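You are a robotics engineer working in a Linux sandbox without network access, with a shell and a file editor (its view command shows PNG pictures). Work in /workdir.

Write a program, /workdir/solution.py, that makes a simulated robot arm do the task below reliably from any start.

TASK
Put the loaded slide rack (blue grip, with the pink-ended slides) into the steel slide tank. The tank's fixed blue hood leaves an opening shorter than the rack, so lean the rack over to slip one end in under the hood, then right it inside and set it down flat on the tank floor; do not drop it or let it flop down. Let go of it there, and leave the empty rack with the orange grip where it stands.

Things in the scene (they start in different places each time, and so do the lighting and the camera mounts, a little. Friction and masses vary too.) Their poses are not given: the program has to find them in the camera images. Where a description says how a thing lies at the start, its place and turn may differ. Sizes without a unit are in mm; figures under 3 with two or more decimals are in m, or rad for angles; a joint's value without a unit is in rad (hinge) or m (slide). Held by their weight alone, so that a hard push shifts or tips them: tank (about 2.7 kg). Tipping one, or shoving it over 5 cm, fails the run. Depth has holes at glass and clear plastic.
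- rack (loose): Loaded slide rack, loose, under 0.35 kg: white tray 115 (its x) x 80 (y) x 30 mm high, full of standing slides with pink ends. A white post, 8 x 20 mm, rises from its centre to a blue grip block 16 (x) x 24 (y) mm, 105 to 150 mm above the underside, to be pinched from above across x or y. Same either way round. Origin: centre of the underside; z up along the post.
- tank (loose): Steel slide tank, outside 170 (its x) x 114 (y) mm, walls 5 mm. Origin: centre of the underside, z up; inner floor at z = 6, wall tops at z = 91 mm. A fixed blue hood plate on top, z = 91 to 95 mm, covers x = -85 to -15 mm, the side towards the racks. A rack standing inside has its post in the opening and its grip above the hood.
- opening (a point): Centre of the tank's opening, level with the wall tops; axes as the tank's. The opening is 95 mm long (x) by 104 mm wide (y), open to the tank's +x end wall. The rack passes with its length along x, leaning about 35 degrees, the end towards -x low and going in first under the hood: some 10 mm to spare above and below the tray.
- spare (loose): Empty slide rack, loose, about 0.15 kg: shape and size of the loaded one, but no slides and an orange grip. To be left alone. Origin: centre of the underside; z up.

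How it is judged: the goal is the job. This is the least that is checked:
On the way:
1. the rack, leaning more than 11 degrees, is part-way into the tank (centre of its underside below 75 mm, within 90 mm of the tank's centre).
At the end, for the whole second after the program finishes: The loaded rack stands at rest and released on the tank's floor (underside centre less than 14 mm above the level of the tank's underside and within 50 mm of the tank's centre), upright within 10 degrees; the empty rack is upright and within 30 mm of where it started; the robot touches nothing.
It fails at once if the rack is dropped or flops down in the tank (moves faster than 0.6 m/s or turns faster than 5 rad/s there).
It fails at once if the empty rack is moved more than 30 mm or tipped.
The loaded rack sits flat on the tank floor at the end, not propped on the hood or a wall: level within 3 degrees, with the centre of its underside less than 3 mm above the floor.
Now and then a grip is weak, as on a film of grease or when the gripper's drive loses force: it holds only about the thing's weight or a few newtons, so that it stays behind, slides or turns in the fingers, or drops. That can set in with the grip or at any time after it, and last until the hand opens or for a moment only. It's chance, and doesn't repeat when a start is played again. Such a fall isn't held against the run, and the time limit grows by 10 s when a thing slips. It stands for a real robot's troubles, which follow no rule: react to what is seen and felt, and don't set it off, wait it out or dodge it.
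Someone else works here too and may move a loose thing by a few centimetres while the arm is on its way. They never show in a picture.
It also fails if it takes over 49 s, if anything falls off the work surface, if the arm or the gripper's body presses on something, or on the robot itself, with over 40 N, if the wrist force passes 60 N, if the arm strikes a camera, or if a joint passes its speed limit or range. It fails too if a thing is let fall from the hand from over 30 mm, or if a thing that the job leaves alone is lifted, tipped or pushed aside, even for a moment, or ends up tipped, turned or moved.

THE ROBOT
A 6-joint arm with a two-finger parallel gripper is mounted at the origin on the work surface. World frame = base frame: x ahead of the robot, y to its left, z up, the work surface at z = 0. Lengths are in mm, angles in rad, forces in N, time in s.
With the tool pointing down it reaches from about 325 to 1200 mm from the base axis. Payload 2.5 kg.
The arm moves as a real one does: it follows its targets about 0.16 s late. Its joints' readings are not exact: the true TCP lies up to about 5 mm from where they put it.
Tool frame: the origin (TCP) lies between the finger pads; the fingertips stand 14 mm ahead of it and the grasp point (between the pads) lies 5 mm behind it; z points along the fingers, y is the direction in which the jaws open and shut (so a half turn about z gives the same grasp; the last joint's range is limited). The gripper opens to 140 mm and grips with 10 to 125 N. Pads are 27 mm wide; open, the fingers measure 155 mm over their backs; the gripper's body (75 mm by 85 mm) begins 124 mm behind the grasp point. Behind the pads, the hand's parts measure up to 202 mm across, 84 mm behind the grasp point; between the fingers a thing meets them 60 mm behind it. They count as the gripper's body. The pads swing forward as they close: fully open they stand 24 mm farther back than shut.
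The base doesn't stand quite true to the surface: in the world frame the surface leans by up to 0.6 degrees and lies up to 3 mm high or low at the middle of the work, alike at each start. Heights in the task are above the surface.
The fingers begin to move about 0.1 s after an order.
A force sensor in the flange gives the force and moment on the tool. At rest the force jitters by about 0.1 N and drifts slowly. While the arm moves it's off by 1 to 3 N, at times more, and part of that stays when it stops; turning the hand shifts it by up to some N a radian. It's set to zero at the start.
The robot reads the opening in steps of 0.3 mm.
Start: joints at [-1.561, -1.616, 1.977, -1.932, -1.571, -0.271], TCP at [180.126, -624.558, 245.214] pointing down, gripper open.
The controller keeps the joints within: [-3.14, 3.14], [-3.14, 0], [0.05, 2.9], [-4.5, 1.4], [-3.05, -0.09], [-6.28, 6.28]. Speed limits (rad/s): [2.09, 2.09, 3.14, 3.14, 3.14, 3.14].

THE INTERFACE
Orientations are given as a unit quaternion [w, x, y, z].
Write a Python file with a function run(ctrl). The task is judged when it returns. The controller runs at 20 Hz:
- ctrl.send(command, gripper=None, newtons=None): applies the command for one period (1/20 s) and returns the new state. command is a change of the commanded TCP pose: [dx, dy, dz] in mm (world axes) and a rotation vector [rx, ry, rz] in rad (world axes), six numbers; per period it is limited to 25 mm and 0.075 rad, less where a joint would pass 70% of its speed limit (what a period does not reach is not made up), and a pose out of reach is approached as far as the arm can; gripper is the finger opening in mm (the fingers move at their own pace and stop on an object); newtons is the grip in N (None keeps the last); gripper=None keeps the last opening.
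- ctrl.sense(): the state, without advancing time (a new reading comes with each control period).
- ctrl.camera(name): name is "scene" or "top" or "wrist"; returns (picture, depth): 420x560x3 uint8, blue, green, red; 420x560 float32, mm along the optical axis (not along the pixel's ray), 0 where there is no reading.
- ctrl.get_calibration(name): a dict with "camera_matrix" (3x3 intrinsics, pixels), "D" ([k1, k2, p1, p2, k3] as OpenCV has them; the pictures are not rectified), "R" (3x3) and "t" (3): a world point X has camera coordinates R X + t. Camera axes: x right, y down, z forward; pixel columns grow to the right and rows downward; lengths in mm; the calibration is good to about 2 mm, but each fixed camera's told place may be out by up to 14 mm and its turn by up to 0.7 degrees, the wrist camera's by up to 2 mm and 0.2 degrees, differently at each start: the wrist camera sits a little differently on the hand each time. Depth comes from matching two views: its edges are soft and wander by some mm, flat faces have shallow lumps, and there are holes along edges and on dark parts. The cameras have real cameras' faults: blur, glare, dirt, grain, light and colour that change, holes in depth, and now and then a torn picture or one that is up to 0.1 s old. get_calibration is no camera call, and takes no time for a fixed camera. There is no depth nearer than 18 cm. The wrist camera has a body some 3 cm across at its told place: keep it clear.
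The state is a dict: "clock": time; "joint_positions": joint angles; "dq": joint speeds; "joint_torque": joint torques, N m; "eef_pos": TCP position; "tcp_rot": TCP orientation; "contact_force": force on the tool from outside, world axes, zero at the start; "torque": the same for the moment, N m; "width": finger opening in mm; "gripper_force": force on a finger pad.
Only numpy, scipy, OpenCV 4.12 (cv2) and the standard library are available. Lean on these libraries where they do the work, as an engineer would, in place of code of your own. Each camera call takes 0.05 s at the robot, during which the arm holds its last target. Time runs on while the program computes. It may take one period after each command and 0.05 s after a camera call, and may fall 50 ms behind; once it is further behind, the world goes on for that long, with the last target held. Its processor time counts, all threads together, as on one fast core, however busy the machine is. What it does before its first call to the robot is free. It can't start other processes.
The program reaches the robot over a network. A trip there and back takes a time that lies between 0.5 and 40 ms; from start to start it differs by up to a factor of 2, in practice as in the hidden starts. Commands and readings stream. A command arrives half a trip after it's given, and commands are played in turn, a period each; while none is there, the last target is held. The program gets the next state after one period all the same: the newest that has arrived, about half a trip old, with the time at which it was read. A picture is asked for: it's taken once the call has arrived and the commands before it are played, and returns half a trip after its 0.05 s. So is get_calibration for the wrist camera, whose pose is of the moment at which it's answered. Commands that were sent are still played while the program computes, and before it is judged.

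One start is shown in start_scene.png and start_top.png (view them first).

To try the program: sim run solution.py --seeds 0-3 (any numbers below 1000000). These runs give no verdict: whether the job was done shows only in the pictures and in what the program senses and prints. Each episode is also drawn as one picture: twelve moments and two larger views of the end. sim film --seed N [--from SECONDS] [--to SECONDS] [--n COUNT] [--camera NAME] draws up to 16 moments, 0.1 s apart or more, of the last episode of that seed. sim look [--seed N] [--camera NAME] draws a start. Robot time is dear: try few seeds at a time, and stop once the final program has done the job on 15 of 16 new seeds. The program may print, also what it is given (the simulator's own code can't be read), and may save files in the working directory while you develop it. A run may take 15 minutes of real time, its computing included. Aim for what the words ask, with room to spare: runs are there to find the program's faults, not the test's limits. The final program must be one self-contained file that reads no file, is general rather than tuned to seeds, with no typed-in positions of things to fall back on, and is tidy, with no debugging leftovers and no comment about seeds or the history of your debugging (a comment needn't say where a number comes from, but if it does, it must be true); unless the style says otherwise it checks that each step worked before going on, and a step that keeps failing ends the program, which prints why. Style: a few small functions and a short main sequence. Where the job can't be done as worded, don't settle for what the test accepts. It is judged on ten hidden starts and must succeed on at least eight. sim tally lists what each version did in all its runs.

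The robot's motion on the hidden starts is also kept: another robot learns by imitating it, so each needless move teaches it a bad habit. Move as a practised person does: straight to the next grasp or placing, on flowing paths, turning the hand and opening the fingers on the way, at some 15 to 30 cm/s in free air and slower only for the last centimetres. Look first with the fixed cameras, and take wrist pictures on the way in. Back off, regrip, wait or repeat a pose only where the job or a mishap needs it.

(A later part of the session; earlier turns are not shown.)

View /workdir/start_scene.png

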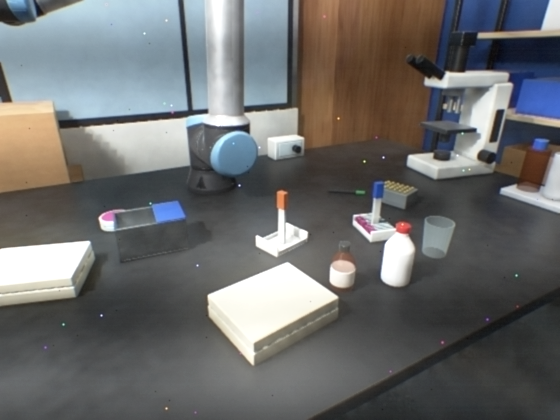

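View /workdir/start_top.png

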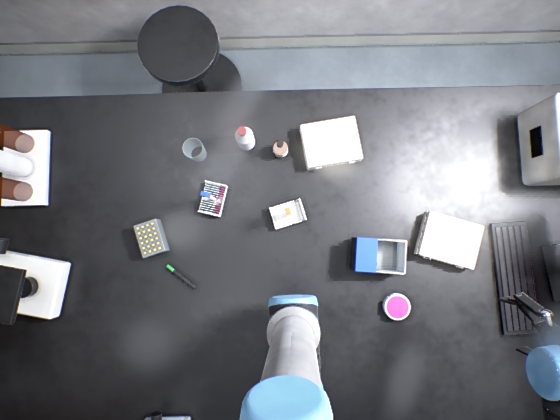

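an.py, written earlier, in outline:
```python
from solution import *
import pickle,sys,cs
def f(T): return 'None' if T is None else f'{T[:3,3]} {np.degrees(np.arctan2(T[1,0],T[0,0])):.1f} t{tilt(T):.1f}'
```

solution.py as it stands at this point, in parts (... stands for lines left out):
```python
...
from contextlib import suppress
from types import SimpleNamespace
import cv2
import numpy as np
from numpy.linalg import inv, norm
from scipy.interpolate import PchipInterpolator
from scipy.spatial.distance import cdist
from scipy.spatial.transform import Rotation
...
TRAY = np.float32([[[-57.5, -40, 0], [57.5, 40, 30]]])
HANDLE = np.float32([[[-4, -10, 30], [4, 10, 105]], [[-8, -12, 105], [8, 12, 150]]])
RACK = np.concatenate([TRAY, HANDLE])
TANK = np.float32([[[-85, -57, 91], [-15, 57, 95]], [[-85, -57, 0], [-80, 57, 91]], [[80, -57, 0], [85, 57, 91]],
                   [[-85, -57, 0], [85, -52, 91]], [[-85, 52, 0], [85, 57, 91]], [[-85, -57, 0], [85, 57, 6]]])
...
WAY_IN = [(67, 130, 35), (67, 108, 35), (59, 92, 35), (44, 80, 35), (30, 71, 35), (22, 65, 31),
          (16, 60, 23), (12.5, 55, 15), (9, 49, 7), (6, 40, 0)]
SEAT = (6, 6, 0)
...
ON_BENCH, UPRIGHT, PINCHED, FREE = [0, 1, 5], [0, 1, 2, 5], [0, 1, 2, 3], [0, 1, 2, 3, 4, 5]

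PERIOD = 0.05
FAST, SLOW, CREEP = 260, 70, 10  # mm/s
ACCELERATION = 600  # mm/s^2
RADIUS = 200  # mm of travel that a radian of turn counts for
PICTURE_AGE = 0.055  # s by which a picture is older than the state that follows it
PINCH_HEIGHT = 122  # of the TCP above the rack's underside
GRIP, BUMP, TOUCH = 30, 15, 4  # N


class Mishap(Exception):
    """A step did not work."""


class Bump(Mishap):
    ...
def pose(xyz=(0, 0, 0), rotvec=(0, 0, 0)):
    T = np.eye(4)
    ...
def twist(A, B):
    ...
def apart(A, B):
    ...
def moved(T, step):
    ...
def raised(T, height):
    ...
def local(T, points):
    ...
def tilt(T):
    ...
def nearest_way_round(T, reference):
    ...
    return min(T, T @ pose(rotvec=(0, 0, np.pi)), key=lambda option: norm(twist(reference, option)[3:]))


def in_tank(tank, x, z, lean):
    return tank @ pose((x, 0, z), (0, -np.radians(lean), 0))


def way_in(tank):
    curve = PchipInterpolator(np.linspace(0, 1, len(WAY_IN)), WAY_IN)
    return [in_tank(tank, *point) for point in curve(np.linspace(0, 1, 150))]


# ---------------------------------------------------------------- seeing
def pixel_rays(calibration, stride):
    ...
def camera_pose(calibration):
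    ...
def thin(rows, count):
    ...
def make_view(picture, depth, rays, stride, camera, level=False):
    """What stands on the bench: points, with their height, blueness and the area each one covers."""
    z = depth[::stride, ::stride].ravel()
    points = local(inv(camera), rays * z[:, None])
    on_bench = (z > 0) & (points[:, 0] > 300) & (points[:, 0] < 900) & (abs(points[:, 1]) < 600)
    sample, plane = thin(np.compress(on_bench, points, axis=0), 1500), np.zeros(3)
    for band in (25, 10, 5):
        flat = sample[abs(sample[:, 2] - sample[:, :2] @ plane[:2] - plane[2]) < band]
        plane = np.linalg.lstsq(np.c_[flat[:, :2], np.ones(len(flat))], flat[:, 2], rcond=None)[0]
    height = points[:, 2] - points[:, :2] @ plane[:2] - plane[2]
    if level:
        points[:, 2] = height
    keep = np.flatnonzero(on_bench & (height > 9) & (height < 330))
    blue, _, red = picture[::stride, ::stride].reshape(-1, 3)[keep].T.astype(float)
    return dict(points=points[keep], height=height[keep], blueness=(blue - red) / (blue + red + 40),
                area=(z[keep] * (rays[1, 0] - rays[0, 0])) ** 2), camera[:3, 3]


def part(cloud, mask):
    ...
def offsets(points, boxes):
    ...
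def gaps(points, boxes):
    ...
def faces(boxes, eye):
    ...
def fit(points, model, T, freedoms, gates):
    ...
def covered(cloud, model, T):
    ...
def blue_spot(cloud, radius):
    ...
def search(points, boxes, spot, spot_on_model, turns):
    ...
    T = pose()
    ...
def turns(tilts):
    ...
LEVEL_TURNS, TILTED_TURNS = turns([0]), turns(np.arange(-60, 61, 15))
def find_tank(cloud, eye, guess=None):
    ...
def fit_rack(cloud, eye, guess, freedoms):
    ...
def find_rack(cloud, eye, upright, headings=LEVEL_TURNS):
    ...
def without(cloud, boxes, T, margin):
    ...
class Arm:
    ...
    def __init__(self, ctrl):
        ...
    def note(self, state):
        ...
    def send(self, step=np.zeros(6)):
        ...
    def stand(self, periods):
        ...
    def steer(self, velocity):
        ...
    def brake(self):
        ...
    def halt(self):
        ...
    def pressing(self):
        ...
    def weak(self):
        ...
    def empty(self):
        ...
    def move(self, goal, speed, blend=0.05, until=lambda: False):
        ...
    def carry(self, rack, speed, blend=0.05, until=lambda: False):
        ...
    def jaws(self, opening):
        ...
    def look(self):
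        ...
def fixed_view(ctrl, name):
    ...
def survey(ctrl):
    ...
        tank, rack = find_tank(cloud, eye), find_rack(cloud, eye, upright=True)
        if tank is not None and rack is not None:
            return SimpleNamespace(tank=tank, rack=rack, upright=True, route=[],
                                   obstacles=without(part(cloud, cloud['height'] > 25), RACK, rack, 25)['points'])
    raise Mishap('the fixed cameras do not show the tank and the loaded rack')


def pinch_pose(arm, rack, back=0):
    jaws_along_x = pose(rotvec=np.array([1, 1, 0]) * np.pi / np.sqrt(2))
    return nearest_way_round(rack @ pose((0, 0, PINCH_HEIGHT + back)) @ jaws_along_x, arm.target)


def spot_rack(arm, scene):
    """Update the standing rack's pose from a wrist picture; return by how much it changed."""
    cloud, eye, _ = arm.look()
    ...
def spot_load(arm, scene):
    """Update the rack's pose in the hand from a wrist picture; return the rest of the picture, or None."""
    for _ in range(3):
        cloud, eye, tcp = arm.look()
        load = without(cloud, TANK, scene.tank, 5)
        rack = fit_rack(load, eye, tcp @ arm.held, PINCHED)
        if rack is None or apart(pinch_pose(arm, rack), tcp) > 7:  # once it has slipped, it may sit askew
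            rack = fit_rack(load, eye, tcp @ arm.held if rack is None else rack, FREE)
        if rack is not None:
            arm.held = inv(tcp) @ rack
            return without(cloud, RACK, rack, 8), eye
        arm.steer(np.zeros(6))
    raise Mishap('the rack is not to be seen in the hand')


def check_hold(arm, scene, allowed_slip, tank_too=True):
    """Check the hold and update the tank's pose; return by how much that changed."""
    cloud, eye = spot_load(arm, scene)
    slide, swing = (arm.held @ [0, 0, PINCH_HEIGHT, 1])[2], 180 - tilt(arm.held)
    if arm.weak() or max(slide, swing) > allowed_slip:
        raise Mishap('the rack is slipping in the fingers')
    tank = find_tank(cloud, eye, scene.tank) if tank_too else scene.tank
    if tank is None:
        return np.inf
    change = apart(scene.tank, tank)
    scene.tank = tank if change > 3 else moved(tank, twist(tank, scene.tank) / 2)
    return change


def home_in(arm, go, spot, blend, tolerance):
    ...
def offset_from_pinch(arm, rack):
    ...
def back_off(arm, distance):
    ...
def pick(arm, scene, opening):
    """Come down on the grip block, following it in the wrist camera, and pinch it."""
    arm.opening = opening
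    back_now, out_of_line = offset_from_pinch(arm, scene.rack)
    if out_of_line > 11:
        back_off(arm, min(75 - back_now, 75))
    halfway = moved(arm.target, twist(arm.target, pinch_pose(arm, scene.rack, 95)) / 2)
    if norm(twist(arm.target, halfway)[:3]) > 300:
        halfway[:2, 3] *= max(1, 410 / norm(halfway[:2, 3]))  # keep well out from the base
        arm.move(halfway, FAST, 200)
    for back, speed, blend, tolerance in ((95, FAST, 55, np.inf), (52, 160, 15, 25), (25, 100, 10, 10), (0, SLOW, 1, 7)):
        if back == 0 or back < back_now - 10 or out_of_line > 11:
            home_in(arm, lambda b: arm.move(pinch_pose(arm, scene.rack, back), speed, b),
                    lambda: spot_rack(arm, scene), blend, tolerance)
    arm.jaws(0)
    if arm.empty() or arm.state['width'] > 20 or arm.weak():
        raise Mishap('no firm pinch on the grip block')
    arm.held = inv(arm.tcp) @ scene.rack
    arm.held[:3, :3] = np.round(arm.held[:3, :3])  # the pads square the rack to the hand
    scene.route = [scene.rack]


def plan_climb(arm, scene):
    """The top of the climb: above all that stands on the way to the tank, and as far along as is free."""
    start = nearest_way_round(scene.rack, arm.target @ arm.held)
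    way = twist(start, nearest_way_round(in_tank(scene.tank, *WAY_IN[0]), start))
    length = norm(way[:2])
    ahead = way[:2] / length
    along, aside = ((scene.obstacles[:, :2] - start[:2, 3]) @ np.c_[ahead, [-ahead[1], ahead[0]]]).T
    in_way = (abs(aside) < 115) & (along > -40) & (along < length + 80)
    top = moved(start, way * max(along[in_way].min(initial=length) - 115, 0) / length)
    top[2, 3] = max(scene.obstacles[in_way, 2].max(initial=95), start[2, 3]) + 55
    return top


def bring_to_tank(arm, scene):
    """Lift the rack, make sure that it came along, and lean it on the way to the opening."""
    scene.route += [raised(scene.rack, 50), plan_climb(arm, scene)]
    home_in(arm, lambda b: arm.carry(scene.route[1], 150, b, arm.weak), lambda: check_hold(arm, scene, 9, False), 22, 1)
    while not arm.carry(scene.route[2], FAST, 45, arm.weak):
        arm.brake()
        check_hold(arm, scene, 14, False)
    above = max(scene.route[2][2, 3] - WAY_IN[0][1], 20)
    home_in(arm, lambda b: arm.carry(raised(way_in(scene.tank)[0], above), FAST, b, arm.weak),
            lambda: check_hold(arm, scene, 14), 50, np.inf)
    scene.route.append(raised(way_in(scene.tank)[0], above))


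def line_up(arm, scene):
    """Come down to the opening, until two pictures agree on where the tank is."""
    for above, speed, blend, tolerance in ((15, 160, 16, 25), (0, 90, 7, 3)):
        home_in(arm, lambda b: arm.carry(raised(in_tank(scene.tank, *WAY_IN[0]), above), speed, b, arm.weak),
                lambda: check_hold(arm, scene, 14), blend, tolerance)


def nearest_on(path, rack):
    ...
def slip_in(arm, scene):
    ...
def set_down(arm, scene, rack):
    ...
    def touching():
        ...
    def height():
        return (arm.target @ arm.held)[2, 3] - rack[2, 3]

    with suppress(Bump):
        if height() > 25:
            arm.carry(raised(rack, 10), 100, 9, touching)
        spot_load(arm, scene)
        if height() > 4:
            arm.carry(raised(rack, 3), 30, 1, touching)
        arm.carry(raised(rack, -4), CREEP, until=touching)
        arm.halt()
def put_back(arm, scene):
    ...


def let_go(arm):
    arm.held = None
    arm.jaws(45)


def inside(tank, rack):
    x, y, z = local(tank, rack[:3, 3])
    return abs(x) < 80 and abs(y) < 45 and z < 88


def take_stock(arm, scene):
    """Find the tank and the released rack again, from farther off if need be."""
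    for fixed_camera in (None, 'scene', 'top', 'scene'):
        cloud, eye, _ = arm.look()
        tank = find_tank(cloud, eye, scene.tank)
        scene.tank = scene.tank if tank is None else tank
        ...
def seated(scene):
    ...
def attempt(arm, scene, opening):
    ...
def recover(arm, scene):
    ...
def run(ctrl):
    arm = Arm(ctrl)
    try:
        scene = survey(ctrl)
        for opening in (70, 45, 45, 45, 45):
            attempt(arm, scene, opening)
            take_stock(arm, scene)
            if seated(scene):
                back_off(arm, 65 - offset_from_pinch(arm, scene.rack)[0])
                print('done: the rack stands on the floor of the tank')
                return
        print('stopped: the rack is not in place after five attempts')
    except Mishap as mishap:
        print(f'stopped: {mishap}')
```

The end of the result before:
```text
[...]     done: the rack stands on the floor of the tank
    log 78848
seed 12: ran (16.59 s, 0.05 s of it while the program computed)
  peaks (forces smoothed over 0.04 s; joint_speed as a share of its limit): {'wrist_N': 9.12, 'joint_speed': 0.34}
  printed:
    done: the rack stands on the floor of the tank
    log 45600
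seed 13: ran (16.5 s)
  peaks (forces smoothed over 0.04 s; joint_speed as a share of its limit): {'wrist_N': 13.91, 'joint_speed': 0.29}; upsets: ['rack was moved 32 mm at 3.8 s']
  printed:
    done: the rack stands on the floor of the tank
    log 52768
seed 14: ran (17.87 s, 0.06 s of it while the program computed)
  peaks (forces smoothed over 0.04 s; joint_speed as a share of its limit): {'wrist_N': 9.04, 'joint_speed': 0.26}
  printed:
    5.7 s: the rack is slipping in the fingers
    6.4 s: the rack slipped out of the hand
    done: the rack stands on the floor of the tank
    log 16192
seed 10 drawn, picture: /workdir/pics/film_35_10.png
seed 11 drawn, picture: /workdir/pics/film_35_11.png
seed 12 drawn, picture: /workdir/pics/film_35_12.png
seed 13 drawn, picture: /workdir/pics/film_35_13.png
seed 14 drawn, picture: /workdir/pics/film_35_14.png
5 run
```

```bash
cd /workdir; python3 an.py 99104 5760 78848 45600 52768 16192 | cut -c1-150 | awk '/==/{k=$2} k==5760||k==52768||k==99104||/==|min/'
cat > t8.py <<'E'
from an import *
g=np.array([[x,y,z] for x in np.linspace(-57.5,57.5,9) for y in np.linspace(-40,40,7) for z in (0,30)])
for k in sys.argv[1:]:
  L=pickle.load(open(f'data/r{k}.pkl','rb'));c=L['cal']['top'];cl,eye=make_view(*L['pics'][0][2],pixel_rays(c,1),1,camera_pose(c),True)
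  r=find_rack(cl,eye,True);O=without(part(cl,(cl['height']>40)&(cl['height']<200)),RACK,r,25)['points'];t0=find_tank(cl,eye);tank=L['st'][-1][3]
  O=O[gaps(local(t0,O),TANK)>20]+(tank-t0)[:3,3];a=[];b=[]
  for st,cmd,held,_ in L['st']:
    if held is None:continue
    R=TS(st)@held;q=inv(tank)@R
    if R[2,3]>25 and q[0,3]<0 and not inside(tank,R): a.append((gaps(local(R,O),RACK).min(),R[2,3]));b.append((gaps(g@q[:3,:3].T+q[:3,3],TANK).min(),R[2,3]))
  print(k,'clutter',np.array(min(a)),'tank',np.array(min(b)))
E
python3 t8.py 99104 5760 78848 45600 52768 16192
```

View /workdir/a.png

```text
== 99104
spot_rack      3.48- 3.54 5.2 tcpz 220 | rack [487.3 190.7   2.1] 147.3 t0.0 | tank [ 442.8 -285.9   -0.2] -102.1 t0.0
spot_rack      3.94- 4.00 9.3 tcpz 196 | rack [489.  197.2  -4.3] 147.6 t0.0 | tank [ 442.8 -285.9   -0.2] -102.1 t0.0
spot_rack      4.35- 4.41 10.0 tcpz 161 | rack [487.  190.    2.3] 147.8 t0.0 | tank [ 442.8 -285.9   -0.2] -102.1 t0.0
spot_rack      4.71- 4.78 1.7 tcpz 146 | rack [485.8 190.8   2.2] 148.5 t0.0 | tank [ 442.8 -285.9   -0.2] -102.1 t0.0
spot_rack      5.28- 5.34 1.7 tcpz 130 | rack [486.6 190.4   1.8] 147.5 t0.0 | tank [ 442.8 -285.9   -0.2] -102.1 t0.0
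pick           0.07- 5.79 None tcpz 125 | rack held [ -0.1  -0.8 122.7] [-0. -0.] | tank [ 442.8 -285.9   -0.2] -102.1 t0.0
check_hold     6.34- 6.40 None tcpz 148 | rack held [  1.1   1.1 145.3] [-0.3 -0.3] | tank [ 442.8 -285.9   -0.2] -102.1 t0.0
bring_to_tank  5.79- 6.40 None tcpz 148 | rack held [  1.1   1.1 145.3] [-0.3 -0.3] | tank [ 442.8 -285.9   -0.2] -102.1 t0.0
spot_load      6.55- 6.62 None tcpz 148 | rack held [  0.7   0.5 146.1] [-0.4 -0.3] | tank [ 442.8 -285.9   -0.2] -102.1 t0.0
set_down       6.55- 7.17 None tcpz 145 | rack held [  0.7   0.5 146.1] [-0.4 -0.3] | tank [ 442.8 -285.9   -0.2] -102.1 t0.0
put_back       6.40- 7.17 None tcpz 145 | rack held [  0.7   0.5 146.1] [-0.4 -0.3] | tank [ 442.8 -285.9   -0.2] -102.1 t0.0
let_go         7.17- 7.42 None tcpz 145 | rack [486.6 190.4   1.8] 147.5 t0.0 | tank [ 442.8 -285.9   -0.2] -102.1 t0.0
take_stock     7.42- 7.48 None tcpz 145 | rack [484.8 190.3   2. ] 148.1 t0.9 | tank [ 442.8 -285.9   -0.2] -102.1 t0.0
spot_rack      7.83- 7.89 1.6 tcpz 131 | rack [484.4 191.1   2.3] 148.2 t0.0 | tank [ 442.8 -285.9   -0.2] -102.1 t0.0
pick           7.48- 8.24 None tcpz 125 | rack held [ -0.3   1.  122.8] [0. 0.] | tank [ 442.8 -285.9   -0.2] -102.1 t0.0
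check_hold     8.54- 8.60 0.0 tcpz 141 | rack held [  0.    0.3 122.8] [-0.  0.] | tank [ 442.8 -285.9   -0.2] -102.1 t0.0
check_hold    10.80-10.87 4.9 tcpz 257 | rack held [ -0.1   1.9 122.7] [-0.   0.2] | tank [ 439.8 -285.     3.5] -102.5 t0.0
bring_to_tank  8.24-10.87 None tcpz 257 | rack held [ -0.1   1.9 122.7] [-0.   0.2] | tank [ 439.8 -285.     3.5] -102.5 t0.0
check_hold    11.12-11.18 0.7 tcpz 253 | rack held [ -0.1   1.1 122.8] [-0.   0.1] | tank [ 439.6 -284.7    3.4] -102.6 t0.0
check_hold    11.38-11.44 0.9 tcpz 246 | rack held [ -0.1   1.1 122.7] [-0.   0.1] | tank [ 439.5 -284.3    3.5] -102.5 t0.0
line_up       10.87-11.44 None tcpz 246 | rack held [ -0.1   1.1 122.7] [-0.   0.1] | tank [ 439.5 -284.3    3.5] -102.5 t0.0
spot_load     12.29-12.36 None tcpz 191 | rack held [  0.2   0.8 122.7] [ 0. -0.] | tank [ 439.5 -284.3    3.5] -102.5 t0.0
spot_load     12.61-12.68 None tcpz 181 | rack held [  1.    7.5 130.1] [-0.5 -0.3] | tank [ 439.5 -284.3    3.5] -102.5 t0.0
slip_in       11.44-13.28 None tcpz 185 | rack held [  1.    7.5 130.1] [-0.5 -0.3] | tank [ 439.5 -284.3    3.5] -102.5 t0.0
let_go        13.28-13.57 None tcpz 185 | rack [484.4 191.1   2.3] 148.2 t0.0 | tank [ 439.5 -284.3    3.5] -102.5 t0.0
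take_stock    15.28-15.33 None tcpz 286 | rack [ 432.6 -301.8    9.9] 67.5 t1.5 | tank [ 439.7 -283.9    3.6] -102.3 t0.0
min clearance [ 4.  35.4 -0.9 65.2 34.5] max |y| 0.9
== 5760
spot_rack      4.02- 4.08 4.4 tcpz 219 | rack [586.3 251.7  -0.4] 94.3 t0.0 | tank [ 585.5 -278.    -0.7] -106.9 t0.0
spot_rack      4.43- 4.50 2.6 tcpz 199 | rack [586.6 251.5  -0.9] 96.1 t0.0 | tank [ 585.5 -278.    -0.7] -106.9 t0.0
spot_rack      4.85- 4.91 2.4 tcpz 163 | rack [586.8 250.2   0.1] 94.8 t0.0 | tank [ 585.5 -278.    -0.7] -106.9 t0.0
spot_rack      5.36- 5.42 0.4 tcpz 129 | rack [587.  250.5  -0. ] 94.8 t0.0 | tank [ 585.5 -278.    -0.7] -106.9 t0.0
pick           0.07- 5.87 None tcpz 123 | rack held [  0.2  -0.4 122.9] [-0. -0.] | tank [ 585.5 -278.    -0.7] -106.9 t0.0
check_hold     6.17- 6.22 None tcpz 139 | rack held [ -0.5  -2.  126.7] [-0.  -0.4] | tank [ 585.5 -278.    -0.7] -106.9 t0.0
bring_to_tank  5.87- 6.22 None tcpz 139 | rack held [ -0.5  -2.  126.7] [-0.  -0.4] | tank [ 585.5 -278.    -0.7] -106.9 t0.0
set_down       6.62- 6.88 None tcpz 166 | rack held [ -0.5  -2.  126.7] [-0.  -0.4] | tank [ 585.5 -278.    -0.7] -106.9 t0.0
put_back       6.22- 6.88 None tcpz 166 | rack held [ -0.5  -2.  126.7] [-0.  -0.4] | tank [ 585.5 -278.    -0.7] -106.9 t0.0
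let_go         7.03- 7.33 None tcpz 166 | rack [587.  250.5  -0. ] 94.8 t0.0 | tank [ 585.5 -278.    -0.7] -106.9 t0.0
take_stock     7.33- 7.38 None tcpz 166 | rack [585.1 251.3  -0.2] 94.8 t0.5 | tank [ 585.5 -278.    -0.7] -106.9 t0.0
spot_rack      7.53- 7.59 1.0 tcpz 162 | rack [585.8 251.6  -0.4] 94.7 t0.0 | tank [ 585.5 -278.    -0.7] -106.9 t0.0
spot_rack      8.09- 8.15 1.1 tcpz 129 | rack [585.9 251.8  -0.1] 93.9 t0.0 | tank [ 585.5 -278.    -0.7] -106.9 t0.0
pick           7.38- 8.50 None tcpz 123 | rack held [  0.1  -0.3 122.7] [-0.  0.] | tank [ 585.5 -278.    -0.7] -106.9 t0.0
check_hold     8.80- 8.87 0.0 tcpz 140 | rack held [ -0.2   0.7 122.8] [-0.  -0.2] | tank [ 585.5 -278.    -0.7] -106.9 t0.0
check_hold    11.32-11.38 8.6 tcpz 307 | rack held [ -0.8  -0.5 123. ] [ 0.  -0.5] | tank [ 589.7 -285.2    0.2] -105.7 t0.0
bring_to_tank  8.50-11.38 None tcpz 307 | rack held [ -0.8  -0.5 123. ] [ 0.  -0.5] | tank [ 589.7 -285.2    0.2] -105.7 t0.0
check_hold    11.88-11.95 1.3 tcpz 267 | rack held [ -0.2  -0.5 122.9] [ 0.  -0.1] | tank [ 589.1 -285.     0.3] -105.9 t0.0
check_hold    12.20-12.27 0.9 tcpz 242 | rack held [ -0.4  -0.5 123.1] [-0.  -0.3] | tank [ 588.9 -284.9    0.4] -106.1 t0.0
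line_up       11.38-12.27 None tcpz 242 | rack held [ -0.4  -0.5 123.1] [-0.  -0.3] | tank [ 588.9 -284.9    0.4] -106.1 t0.0
spot_load     13.12-13.18 None tcpz 187 | rack held [ -0.3  -1.8 122.7] [ 0.  -0.2] | tank [ 588.9 -284.9    0.4] -106.1 t0.0
slip_in       12.27-15.32 None tcpz 168 | rack held [ -0.3  -1.8 122.7] [ 0.  -0.2] | tank [ 588.9 -284.9    0.4] -106.1 t0.0
spot_load     15.57-15.63 None tcpz 153 | rack held [ -0.5   0.3 122.7] [ 0.  -0.3] | tank [ 588.9 -284.9    0.4] -106.1 t0.0
set_down      15.32-16.43 None tcpz 130 | rack held [ -0.5   0.3 122.7] [ 0.  -0.3] | tank [ 588.9 -284.9    0.4] -106.1 t0.0
let_go        16.43-16.68 None tcpz 130 | rack [585.9 251.8  -0.1] 93.9 t0.0 | tank [ 588.9 -284.9    0.4] -106.1 t0.0
take_stock    17.43-17.49 None tcpz 198 | rack [ 586.9 -293.7    7.2] 72.2 t2.0 | tank [ 589.6 -283.6    1.1] -105.8 t0.0
min clearance [ 9.2 22.1 -0.4 64.6 30.9] max |y| 0.5
== 78848
min clearance [ 9.1 22.5 -0.4 65.  31.2] max |y| 0.4
== 45600
min clearance [ 9.1 22.6 -0.4 65.  31.3] max |y| 0.6
== 52768
spot_rack      4.22- 4.28 53.0 tcpz 219 | rack [627.6 270.4   1.7] 141.7 t0.0 | tank [613.7 -51.6   0.2] -100.4 t0.0
spot_rack      4.98- 5.04 1.3 tcpz 184 | rack [626.7 271.2   2. ] 141.9 t0.0 | tank [613.7 -51.6   0.2] -100.4 t0.0
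spot_rack      5.29- 5.35 1.8 tcpz 168 | rack [627.9 269.9   2. ] 142.1 t0.0 | tank [613.7 -51.6   0.2] -100.4 t0.0
spot_rack      5.85- 5.91 0.4 tcpz 131 | rack [627.7 270.1   2.1] 142.2 t0.0 | tank [613.7 -51.6   0.2] -100.4 t0.0
pick           0.07- 6.36 None tcpz 125 | rack held [  0.1   0.3 122.6] [-0. -0.] | tank [613.7 -51.6   0.2] -100.4 t0.0
check_hold     6.66- 6.72 0.0 tcpz 141 | rack held [  0.4   2.4 122.8] [-0.  -0.2] | tank [613.7 -51.6   0.2] -100.4 t0.0
check_hold     7.72- 7.78 0.0 tcpz 253 | rack held [ -0.9   2.4 125.7] [-0.   0.2] | tank [613.7 -51.6   0.2] -100.4 t0.0
check_hold     9.03- 9.10 28.4 tcpz 259 | rack held [ -0.8   2.5 125.7] [0.  0.2] | tank [597.7 -74.7   2.7] -102.9 t0.0
bring_to_tank  6.36- 9.10 None tcpz 259 | rack held [ -0.8   2.5 125.7] [0.  0.2] | tank [597.7 -74.7   2.7] -102.9 t0.0
check_hold     9.45- 9.52 11.6 tcpz 255 | rack held [ -0.7   2.5 125.7] [-0.   0.1] | tank [599.1 -63.4   1.5] -101.3 t0.0
check_hold     9.87- 9.93 0.8 tcpz 241 | rack held [ -0.8   2.5 125.4] [-0.   0.2] | tank [599.3 -63.2   1.7] -101.2 t0.0
line_up        9.10- 9.93 None tcpz 241 | rack held [ -0.8   2.5 125.4] [-0.   0.2] | tank [599.3 -63.2   1.7] -101.2 t0.0
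spot_load     10.72-10.78 None tcpz 193 | rack held [ -0.8   2.5 125.6] [-0.   0.2] | tank [599.3 -63.2   1.7] -101.2 t0.0
slip_in        9.93-12.98 None tcpz 172 | rack held [ -0.8   2.5 125.6] [-0.   0.2] | tank [599.3 -63.2   1.7] -101.2 t0.0
spot_load     13.23-13.29 None tcpz 157 | rack held [ -1.1   0.2 125.7] [-0.   0.3] | tank [599.3 -63.2   1.7] -101.2 t0.0
set_down      12.98-14.14 None tcpz 134 | rack held [ -1.1   0.2 125.7] [-0.   0.3] | tank [599.3 -63.2   1.7] -101.2 t0.0
let_go        14.14-14.39 None tcpz 134 | rack [627.7 270.1   2.1] 142.2 t0.0 | tank [599.3 -63.2   1.7] -101.2 t0.0
take_stock    15.14-15.20 None tcpz 202 | rack [596.6 -71.2   8.5] 79.3 t1.4 | tank [600.1 -62.7   2.5] -101.0 t0.0
min clearance [ 9.1 22.2 -0.4 64.7 31. ] max |y| 0.4
== 16192
min clearance [ 9.1 22.3 -0.2 64.7 31.1] max |y| 0.6
99104 clutter [41.6 85.5] tank [ 21.5 150.2]
5760 clutter [ 64.3 199.5] tank [ 75.5 201.3]
78848 clutter [ 68.6 151.5] tank [ 23.7 151. ]
45600 clutter [ 23.5 202. ] tank [ 77.2 207. ]
52768 clutter [ 60.3 149.2] tank [ 20.7 146.7]
16192 clutter [ 65.9 155. ] tank [ 26.9 155. ]
```

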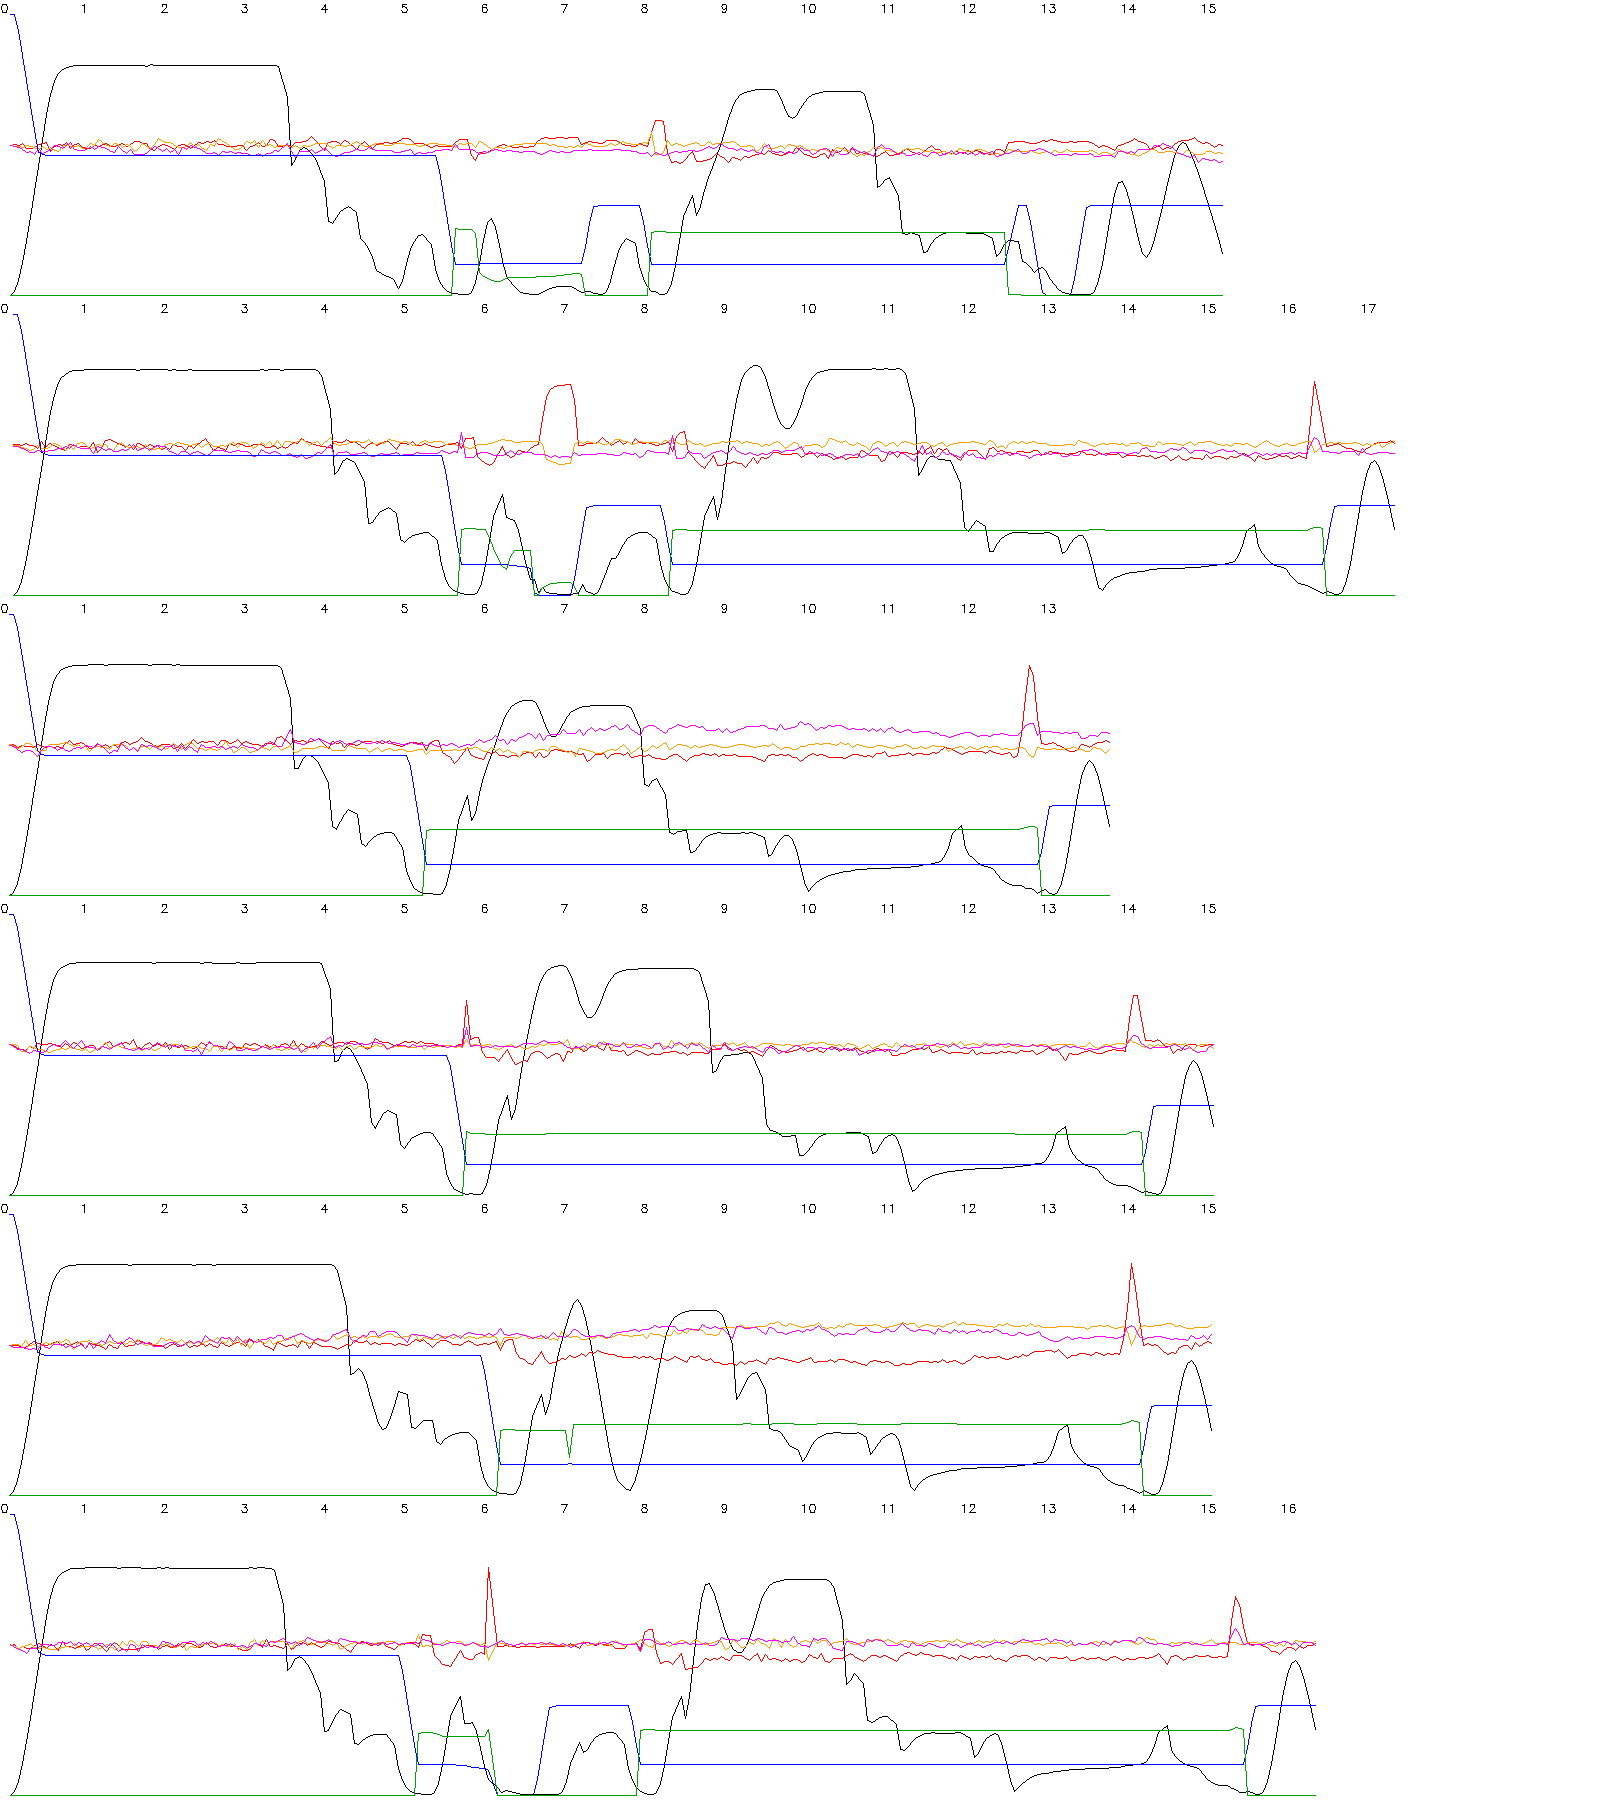

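```bash
cd /workdir; python3 - <<'E'
s=open('solution.py').read()
def rep(a,b):
    global s
    assert s.count(a)==1,a
    s=s.replace(a,b)
rep('''    arm.opening = opening
    back_now, out_of_line = offset_from_pinch(arm, scene.rack)
    if out_of_line > 11:
        back_off(arm, min(75 - back_now, 75))
''','''    back_now, out_of_line = offset_from_pinch(arm, scene.rack)
    if out_of_line > 11 and apart(arm.target, pinch_pose(arm, scene.rack)) < 250:
        back_off(arm, min(75 - back_now, 75))
    arm.opening = opening
''')
rep('''    for back, speed, blend, tolerance in ((95, FAST, 55, np.inf), (52, 160, 15, 25), (25, 100, 10, 10), (0, SLOW, 1, 7)):
''','''    for back, speed, blend, tolerance in APPROACH:
        if back == 0:
            arm.opening = NARROW
''')
rep('''GRIP, BUMP, TOUCH = 30, 15, 4  # N
''','''WIDE, NARROW = 95, 45  # finger openings; WIDE leaves room for the rack to be moved at the last moment
GRIP, BUMP, TOUCH = 30, 15, 4  # N
# Where the hand looks on its way down: (mm short of the pinch, speed, blend, change that calls for a second look).
APPROACH = [(95, FAST, 55, np.inf), (52, 160, 15, 25), (25, 100, 10, 12), (0, SLOW, 1, 7)]
''')
rep("arm.jaws(45)","arm.jaws(max(arm.opening, NARROW))")
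rep("for opening in (70, 45, 45, 45, 45):","for opening in [WIDE] + [NARROW] * 4:")
rep('''    home_in(arm, lambda b: arm.carry(scene.route[1], 150, b, arm.weak), lambda: check_hold(arm, scene, 9, False), 22, 1)
''','''    home_in(arm, lambda b: arm.carry(scene.route[1], 100, b, arm.weak),
            lambda: check_hold(arm, scene, 7, tank_too=False), 25, np.inf)
''')
rep("check_hold(arm, scene, 14, False)","check_hold(arm, scene, 14, tank_too=False)")
rep('''        arm.carry(raised(rack, -4), CREEP, until=touching)
''','''        if height() > 1:
            arm.carry(raised(rack, -4), CREEP, until=touching)
''')
rep('''    home_in(arm, lambda b: arm.carry(raised(way_in(scene.tank)[0], above), FAST, b, arm.weak),
            lambda: check_hold(arm, scene, 14), 50, np.inf)
    scene.route.append(raised(way_in(scene.tank)[0], above))''','''    home_in(arm, lambda b: arm.carry(entry(scene.tank, above), FAST, b, arm.weak),
            lambda: check_hold(arm, scene, 14), 50, np.inf)
    scene.route.append(entry(scene.tank, above))''')
rep("raised(in_tank(scene.tank, *WAY_IN[0]), above)","entry(scene.tank, above)")
rep("nearest_way_round(in_tank(scene.tank, *WAY_IN[0]), start)","nearest_way_round(entry(scene.tank), start)")
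rep('''def way_in(tank):''','''def entry(tank, above=0):
    return raised(in_tank(tank, *WAY_IN[0]), above)


def way_in(tank):''')
rep("return the rest of the picture, or None.","return the rest of the cloud and the eye.")
rep('''    """Check the hold and update the tank's pose; return by how much that changed."""''','''    """Check that the rack has slipped no more than allowed (mm or degrees) and update the tank's pose.

    Returns by how much the tank's pose changed.
    """''')
rep('''    """What stands on the bench: points, with their height, blueness and the area each one covers."""''','''    """The cloud of what stands on the bench (points, heights, blueness, area per point) and the eye's place."""''')
rep('''def inside(tank, rack):
    x, y, z = local(tank, rack[:3, 3])
    return abs(x) < 80 and abs(y) < 45 and z < 88


''','')
rep('''def entry(tank''','''def inside(tank, rack):
    x, y, z = local(tank, rack[:3, 3])
    return abs(x) < 80 and abs(y) < 45 and z < 88


def entry(tank''')
rep('''def pinch_pose(arm, rack, back=0):
''','''def pinch_pose(arm, rack, back=0):
    """The TCP's pose for pinching the grip block, or this far back from it along the post."""
''')
open('solution.py','w').write(s)
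E
sed -n '/the steps/,$p' solution.py; wc -l solution.py; sim run solution.py --seeds 100-107
```

```text
# ---------------------------------------------------------------- the steps

def fixed_view(ctrl, name):
    calibration = ctrl.get_calibration(name)
    return make_view(*ctrl.camera(name), pixel_rays(calibration, 1), 1, camera_pose(calibration), level=True)


def survey(ctrl):
    """Find the tank, the rack and what else stands about with the fixed cameras."""
    for name in ('top', 'scene', 'top', 'scene'):
        cloud, eye = fixed_view(ctrl, name)
        tank, rack = find_tank(cloud, eye), find_rack(cloud, eye, upright=True)
        if tank is not None and rack is not None:
            return SimpleNamespace(tank=tank, rack=rack, upright=True, route=[],
                                   obstacles=without(part(cloud, cloud['height'] > 25), RACK, rack, 25)['points'])
    raise Mishap('the fixed cameras do not show the tank and the loaded rack')


def pinch_pose(arm, rack, back=0):
    """The TCP's pose for pinching the grip block, or this far back from it along the post."""
    jaws_along_x = pose(rotvec=np.array([1, 1, 0]) * np.pi / np.sqrt(2))
    return nearest_way_round(rack @ pose((0, 0, PINCH_HEIGHT + back)) @ jaws_along_x, arm.target)


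def spot_rack(arm, scene):
    """Update the standing rack's pose from a wrist picture; return by how much it changed."""
    cloud, eye, _ = arm.look()
    cloud = part(cloud, norm(cloud['points'][:, :2] - scene.rack[:2, 3], axis=1) < 170)
    if scene.upright:
        alike = abs(LEVEL_TURNS[:, :, 0] @ scene.rack[:3, 0]) > np.cos(np.radians(45))
        rack = find_rack(cloud, eye, True, LEVEL_TURNS[alike])
    else:
        rack = find_rack(without(cloud, TANK, scene.tank, 6), eye, False)
    if rack is None:
        return np.inf
    before, scene.rack = scene.rack, nearest_way_round(rack, scene.rack)
    return apart(before, scene.rack)


def spot_load(arm, scene):
    """Update the rack's pose in the hand from a wrist picture; return the rest of the cloud and the eye."""
    for _ in range(3):
        cloud, eye, tcp = arm.look()
        load = without(cloud, TANK, scene.tank, 5)
        rack = fit_rack(load, eye, tcp @ arm.held, PINCHED)
        if rack is None or apart(pinch_pose(arm, rack), tcp) > 7:  # once it has slipped, it may sit askew
            rack = fit_rack(load, eye, tcp @ arm.held if rack is None else rack, FREE)
        if rack is not None:
            arm.held = inv(tcp) @ rack
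            return without(cloud, RACK, rack, 8), eye
        arm.steer(np.zeros(6))
    raise Mishap('the rack is not to be seen in the hand')


def check_hold(arm, scene, allowed_slip, tank_too=True):
    """Check that the rack has slipped no more than allowed (mm or degrees) and update the tank's pose.

    Returns by how much the tank's pose changed.
    """
    cloud, eye = spot_load(arm, scene)
    slide, swing = (arm.held @ [0, 0, PINCH_HEIGHT, 1])[2], 180 - tilt(arm.held)
    if arm.weak() or max(slide, swing) > allowed_slip:
        raise Mishap('the rack is slipping in the fingers')
    tank = find_tank(cloud, eye, scene.tank) if tank_too else scene.tank
    if tank is None:
        return np.inf
    change = apart(scene.tank, tank)
    scene.tank = tank if change > 3 else moved(tank, twist(tank, scene.tank) / 2)
    return change


def home_in(arm, go, spot, blend, tolerance):
    """Pass a waypoint and look; stop there and look again while the pictures disagree."""
    for _ in range(6):
        arrived = go(blend)
        if not arrived:
            arm.brake()
        if spot() <= tolerance and arrived:
            return
        if arrived:
            blend = 1
    raise Mishap('the wrist pictures do not agree')


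def offset_from_pinch(arm, rack):
    """How far the hand is behind its pinch on the rack, and how far out of line with it."""
    pinch = pinch_pose(arm, rack)
    back = -local(pinch, arm.target[:3, 3])[2]
    return back, apart(pinch_pose(arm, rack, back), arm.target)


def back_off(arm, distance):
    if distance > 8:
        arm.move(arm.target @ pose((0, 0, -distance)), 160)


def pick(arm, scene, opening):
    """Come down on the grip block, following it in the wrist camera, and pinch it."""
    back_now, out_of_line = offset_from_pinch(arm, scene.rack)
    if out_of_line > 11 and apart(arm.target, pinch_pose(arm, scene.rack)) < 250:
        back_off(arm, min(75 - back_now, 75))
    arm.opening = opening
    halfway = moved(arm.target, twist(arm.target, pinch_pose(arm, scene.rack, 95)) / 2)
    if norm(twist(arm.target, halfway)[:3]) > 300:
        halfway[:2, 3] *= max(1, 410 / norm(halfway[:2, 3]))  # keep well out from the base
        arm.move(halfway, FAST, 200)
    for back, speed, blend, tolerance in APPROACH:
        if back == 0:
            arm.opening = NARROW
        if back == 0 or back < back_now - 10 or out_of_line > 11:
            home_in(arm, lambda b: arm.move(pinch_pose(arm, scene.rack, back), speed, b),
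                    lambda: spot_rack(arm, scene), blend, tolerance)
    arm.jaws(0)
    if arm.empty() or arm.state['width'] > 20 or arm.weak():
        raise Mishap('no firm pinch on the grip block')
    arm.held = inv(arm.tcp) @ scene.rack
    arm.held[:3, :3] = np.round(arm.held[:3, :3])  # the pads square the rack to the hand
    scene.route = [scene.rack]


def plan_climb(arm, scene):
    """The top of the climb: above all that stands on the way to the tank, and as far along as is free."""
    start = nearest_way_round(scene.rack, arm.target @ arm.held)
    way = twist(start, nearest_way_round(entry(scene.tank), start))
    length = norm(way[:2])
    ahead = way[:2] / length
    along, aside = ((scene.obstacles[:, :2] - start[:2, 3]) @ np.c_[ahead, [-ahead[1], ahead[0]]]).T
    in_way = (abs(aside) < 115) & (along > -40) & (along < length + 80)
    top = moved(start, way * max(along[in_way].min(initial=length) - 115, 0) / length)
    top[2, 3] = max(scene.obstacles[in_way, 2].max(initial=95), start[2, 3]) + 55
    return top


def bring_to_tank(arm, scene):
    """Lift the rack, make sure that it came along, and lean it on the way to the opening."""
    scene.route += [raised(scene.rack, 50), plan_climb(arm, scene)]
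    home_in(arm, lambda b: arm.carry(scene.route[1], 100, b, arm.weak),
            lambda: check_hold(arm, scene, 7, tank_too=False), 25, np.inf)
    while not arm.carry(scene.route[2], FAST, 45, arm.weak):
        arm.brake()
        check_hold(arm, scene, 14, tank_too=False)
    above = max(scene.route[2][2, 3] - WAY_IN[0][1], 20)
    home_in(arm, lambda b: arm.carry(entry(scene.tank, above), FAST, b, arm.weak),
            lambda: check_hold(arm, scene, 14), 50, np.inf)
    scene.route.append(entry(scene.tank, above))


def line_up(arm, scene):
    """Come down to the opening, until two pictures agree on where the tank is."""
    for above, speed, blend, tolerance in ((15, 160, 16, 25), (0, 90, 7, 3)):
        home_in(arm, lambda b: arm.carry(entry(scene.tank, above), speed, b, arm.weak),
                lambda: check_hold(arm, scene, 14), blend, tolerance)


def nearest_on(path, rack):
    return 5 * np.argmin([apart(T, nearest_way_round(rack, T)) for T in path[::5]])


def slip_in(arm, scene):
    """Pass under the hood and right the rack; after a bump, back out and line up again."""
    for _ in range(3):
        path, was_weak = way_in(scene.tank), False
        try:
            for index in range(nearest_on(path, arm.target @ arm.held), len(path)):
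                arm.carry(path[index], SLOW, 6)
                if arm.weak() != was_weak or index == len(path) // 3:
                    was_weak = arm.weak()
                    spot_load(arm, scene)
            return
        except Bump:
            print('touched the tank: backing out')
            spot_load(arm, scene)
            for rack in path[nearest_on(path, arm.target @ arm.held)::-1]:
                arm.carry(rack, SLOW, 6)
            line_up(arm, scene)
    raise Mishap('the rack does not pass the opening')


def set_down(arm, scene, rack):
    """Lower the rack to this pose until the wrist feels it stand."""
    def touching():
        return arm.pressing()[2] > TOUCH

    def height():
        return (arm.target @ arm.held)[2, 3] - rack[2, 3]

    with suppress(Bump):
        if height() > 25:
            arm.carry(raised(rack, 10), 100, 9, touching)
        spot_load(arm, scene)
        if height() > 4:
            arm.carry(raised(rack, 3), 30, 1, touching)
        if height() > 1:
            arm.carry(raised(rack, -4), CREEP, until=touching)
        arm.halt()


def put_back(arm, scene):
    """Take a badly held rack back along its route to where it stood."""
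    arm.brake()
    if (arm.target @ arm.held)[2, 3] > scene.route[0][2, 3] + 60:
        for rack in scene.route[:0:-1]:
            arm.carry(rack, FAST, 30)
    set_down(arm, scene, scene.route[0])


def let_go(arm):
    arm.held = None
    arm.jaws(max(arm.opening, NARROW))


def take_stock(arm, scene):
    """Find the tank and the released rack again, from farther off if need be."""
    for fixed_camera in (None, 'scene', 'top', 'scene'):
        cloud, eye, _ = arm.look()
        tank = find_tank(cloud, eye, scene.tank)
        scene.tank = scene.tank if tank is None else tank
        rack = find_rack(without(cloud, TANK, scene.tank, 6), eye, upright=False)
        if rack is None and fixed_camera:
            rack = find_rack(*fixed_view(arm.ctrl, fixed_camera), upright=True)
        if rack is not None:
            scene.rack, scene.upright = rack, tilt(rack) < 5 and rack[2, 3] < 15 and not inside(scene.tank, rack)
            return
        back_off(arm, 50)
    raise Mishap('the rack is not to be seen standing; it may have fallen on its side')


def seated(scene):
    return inside(scene.tank, scene.rack) and local(scene.tank, scene.rack[:3, 3])[2] < 9 and tilt(scene.rack) < 5


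def attempt(arm, scene, opening):
    """One try at the job, which ends with the hand open."""
    try:
        pick(arm, scene, opening)
        if not inside(scene.tank, scene.rack):
            bring_to_tank(arm, scene)
            line_up(arm, scene)
        slip_in(arm, scene)
        set_down(arm, scene, in_tank(scene.tank, *SEAT))
        let_go(arm)
        back_off(arm, 70)
    except Mishap as mishap:
        print(f'{arm.state["clock"]:.1f} s: {mishap}')
        recover(arm, scene)


def recover(arm, scene):
    """Stand the rack down if it is still in the hand; if it fell from a leaning hand, look straight down on it."""
    try:
        if arm.held is not None and not arm.empty():
            if inside(scene.tank, arm.tcp @ arm.held):
                slip_in(arm, scene)
                set_down(arm, scene, in_tank(scene.tank, *SEAT))
            else:
                put_back(arm, scene)
    except Mishap as mishap:
        print(f'{arm.state["clock"]:.1f} s: {mishap}')
        arm.brake()
        if not arm.empty():
            raise
    fell_from = arm.tcp @ arm.held if arm.held is not None and arm.empty() else None
    let_go(arm)
    if fell_from is not None and tilt(fell_from) > 8:
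        back_off(arm, 50)
        heading = np.arctan2(fell_from[1, 0], fell_from[0, 0])
        below = pose(fell_from[:3, 3], (0, 0, heading))
        arm.move(pinch_pose(arm, below, max(165 - below[2, 3], 0)), FAST)


def run(ctrl):
    arm = Arm(ctrl)
    try:
        scene = survey(ctrl)
        for opening in [WIDE] + [NARROW] * 4:
            attempt(arm, scene, opening)
            take_stock(arm, scene)
            if seated(scene):
                back_off(arm, 65 - offset_from_pinch(arm, scene.rack)[0])
                print('done: the rack stands on the floor of the tank')
                return
        print('stopped: the rack is not in place after five attempts')
    except Mishap as mishap:
        print(f'stopped: {mishap}')
643 solution.py
seed 100: ran (17.07 s)
  peaks (forces smoothed over 0.04 s; joint_speed as a share of its limit): {'wrist_N': 8.39, 'joint_speed': 0.29}
  printed:
    5.7 s: the rack is slipping in the fingers
    done: the rack stands on the floor of the tank
seed 101: ran (16.03 s)
  peaks (forces smoothed over 0.04 s; joint_speed as a share of its limit): {'wrist_N': 10.57, 'joint_speed': 0.28}
  printed:
    done: the rack stands on the floor of the tank
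seed 102: ran (17.37 s)
  peaks (forces smoothed over 0.04 s; joint_speed as a share of its limit): {'wrist_N': 10.66, 'joint_speed': 0.3}; upsets: ['rack was moved 26 mm at 3.9 s']
  printed:
    done: the rack stands on the floor of the tank
seed 103: ran (14.23 s)
  peaks (forces smoothed over 0.04 s; joint_speed as a share of its limit): {'wrist_N': 10.44, 'joint_speed': 0.31}; upsets: ['rack was moved 18 mm at 2.8 s']
  printed:
    done: the rack stands on the floor of the tank
seed 104: ran (15.08 s)
  peaks (forces smoothed over 0.04 s; joint_speed as a share of its limit): {'wrist_N': 7.78, 'joint_speed': 0.27}
  printed:
    done: the rack stands on the floor of the tank
seed 105: ran (17.45 s)
  peaks (forces smoothed over 0.04 s; joint_speed as a share of its limit): {'wrist_N': 9.06, 'joint_speed': 0.32}; upsets: ['rack was moved 29 mm at 4.4 s']
  printed:
    done: the rack stands on the floor of the tank
seed 106: ran (14.44 s)
  peaks (forces smoothed over 0.04 s; joint_speed as a share of its limit): {'wrist_N': 11.07, 'joint_speed': 0.26}
  printed:
    done: the rack stands on the floor of the tank
seed 107: ran (16.5 s)
  peaks (forces smoothed over 0.04 s; joint_speed as a share of its limit): {'wrist_N': 8.39, 'joint_speed': 0.35}
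  printed:
    done: the rack stands on the floor of the tank
seed 100 drawn, picture: /workdir/pics/film_43_100.png
seed 101 drawn, picture: /workdir/pics/film_43_101.png
seed 102 drawn, picture: /workdir/pics/film_43_102.png
seed 103 drawn, picture: /workdir/pics/film_43_103.png
seed 104 drawn, picture: /workdir/pics/film_43_104.png
seed 105 drawn, picture: /workdir/pics/film_43_105.png
seed 106 drawn, picture: /workdir/pics/film_43_106.png
seed 107 drawn, picture: /workdir/pics/film_43_107.png
8 run
```

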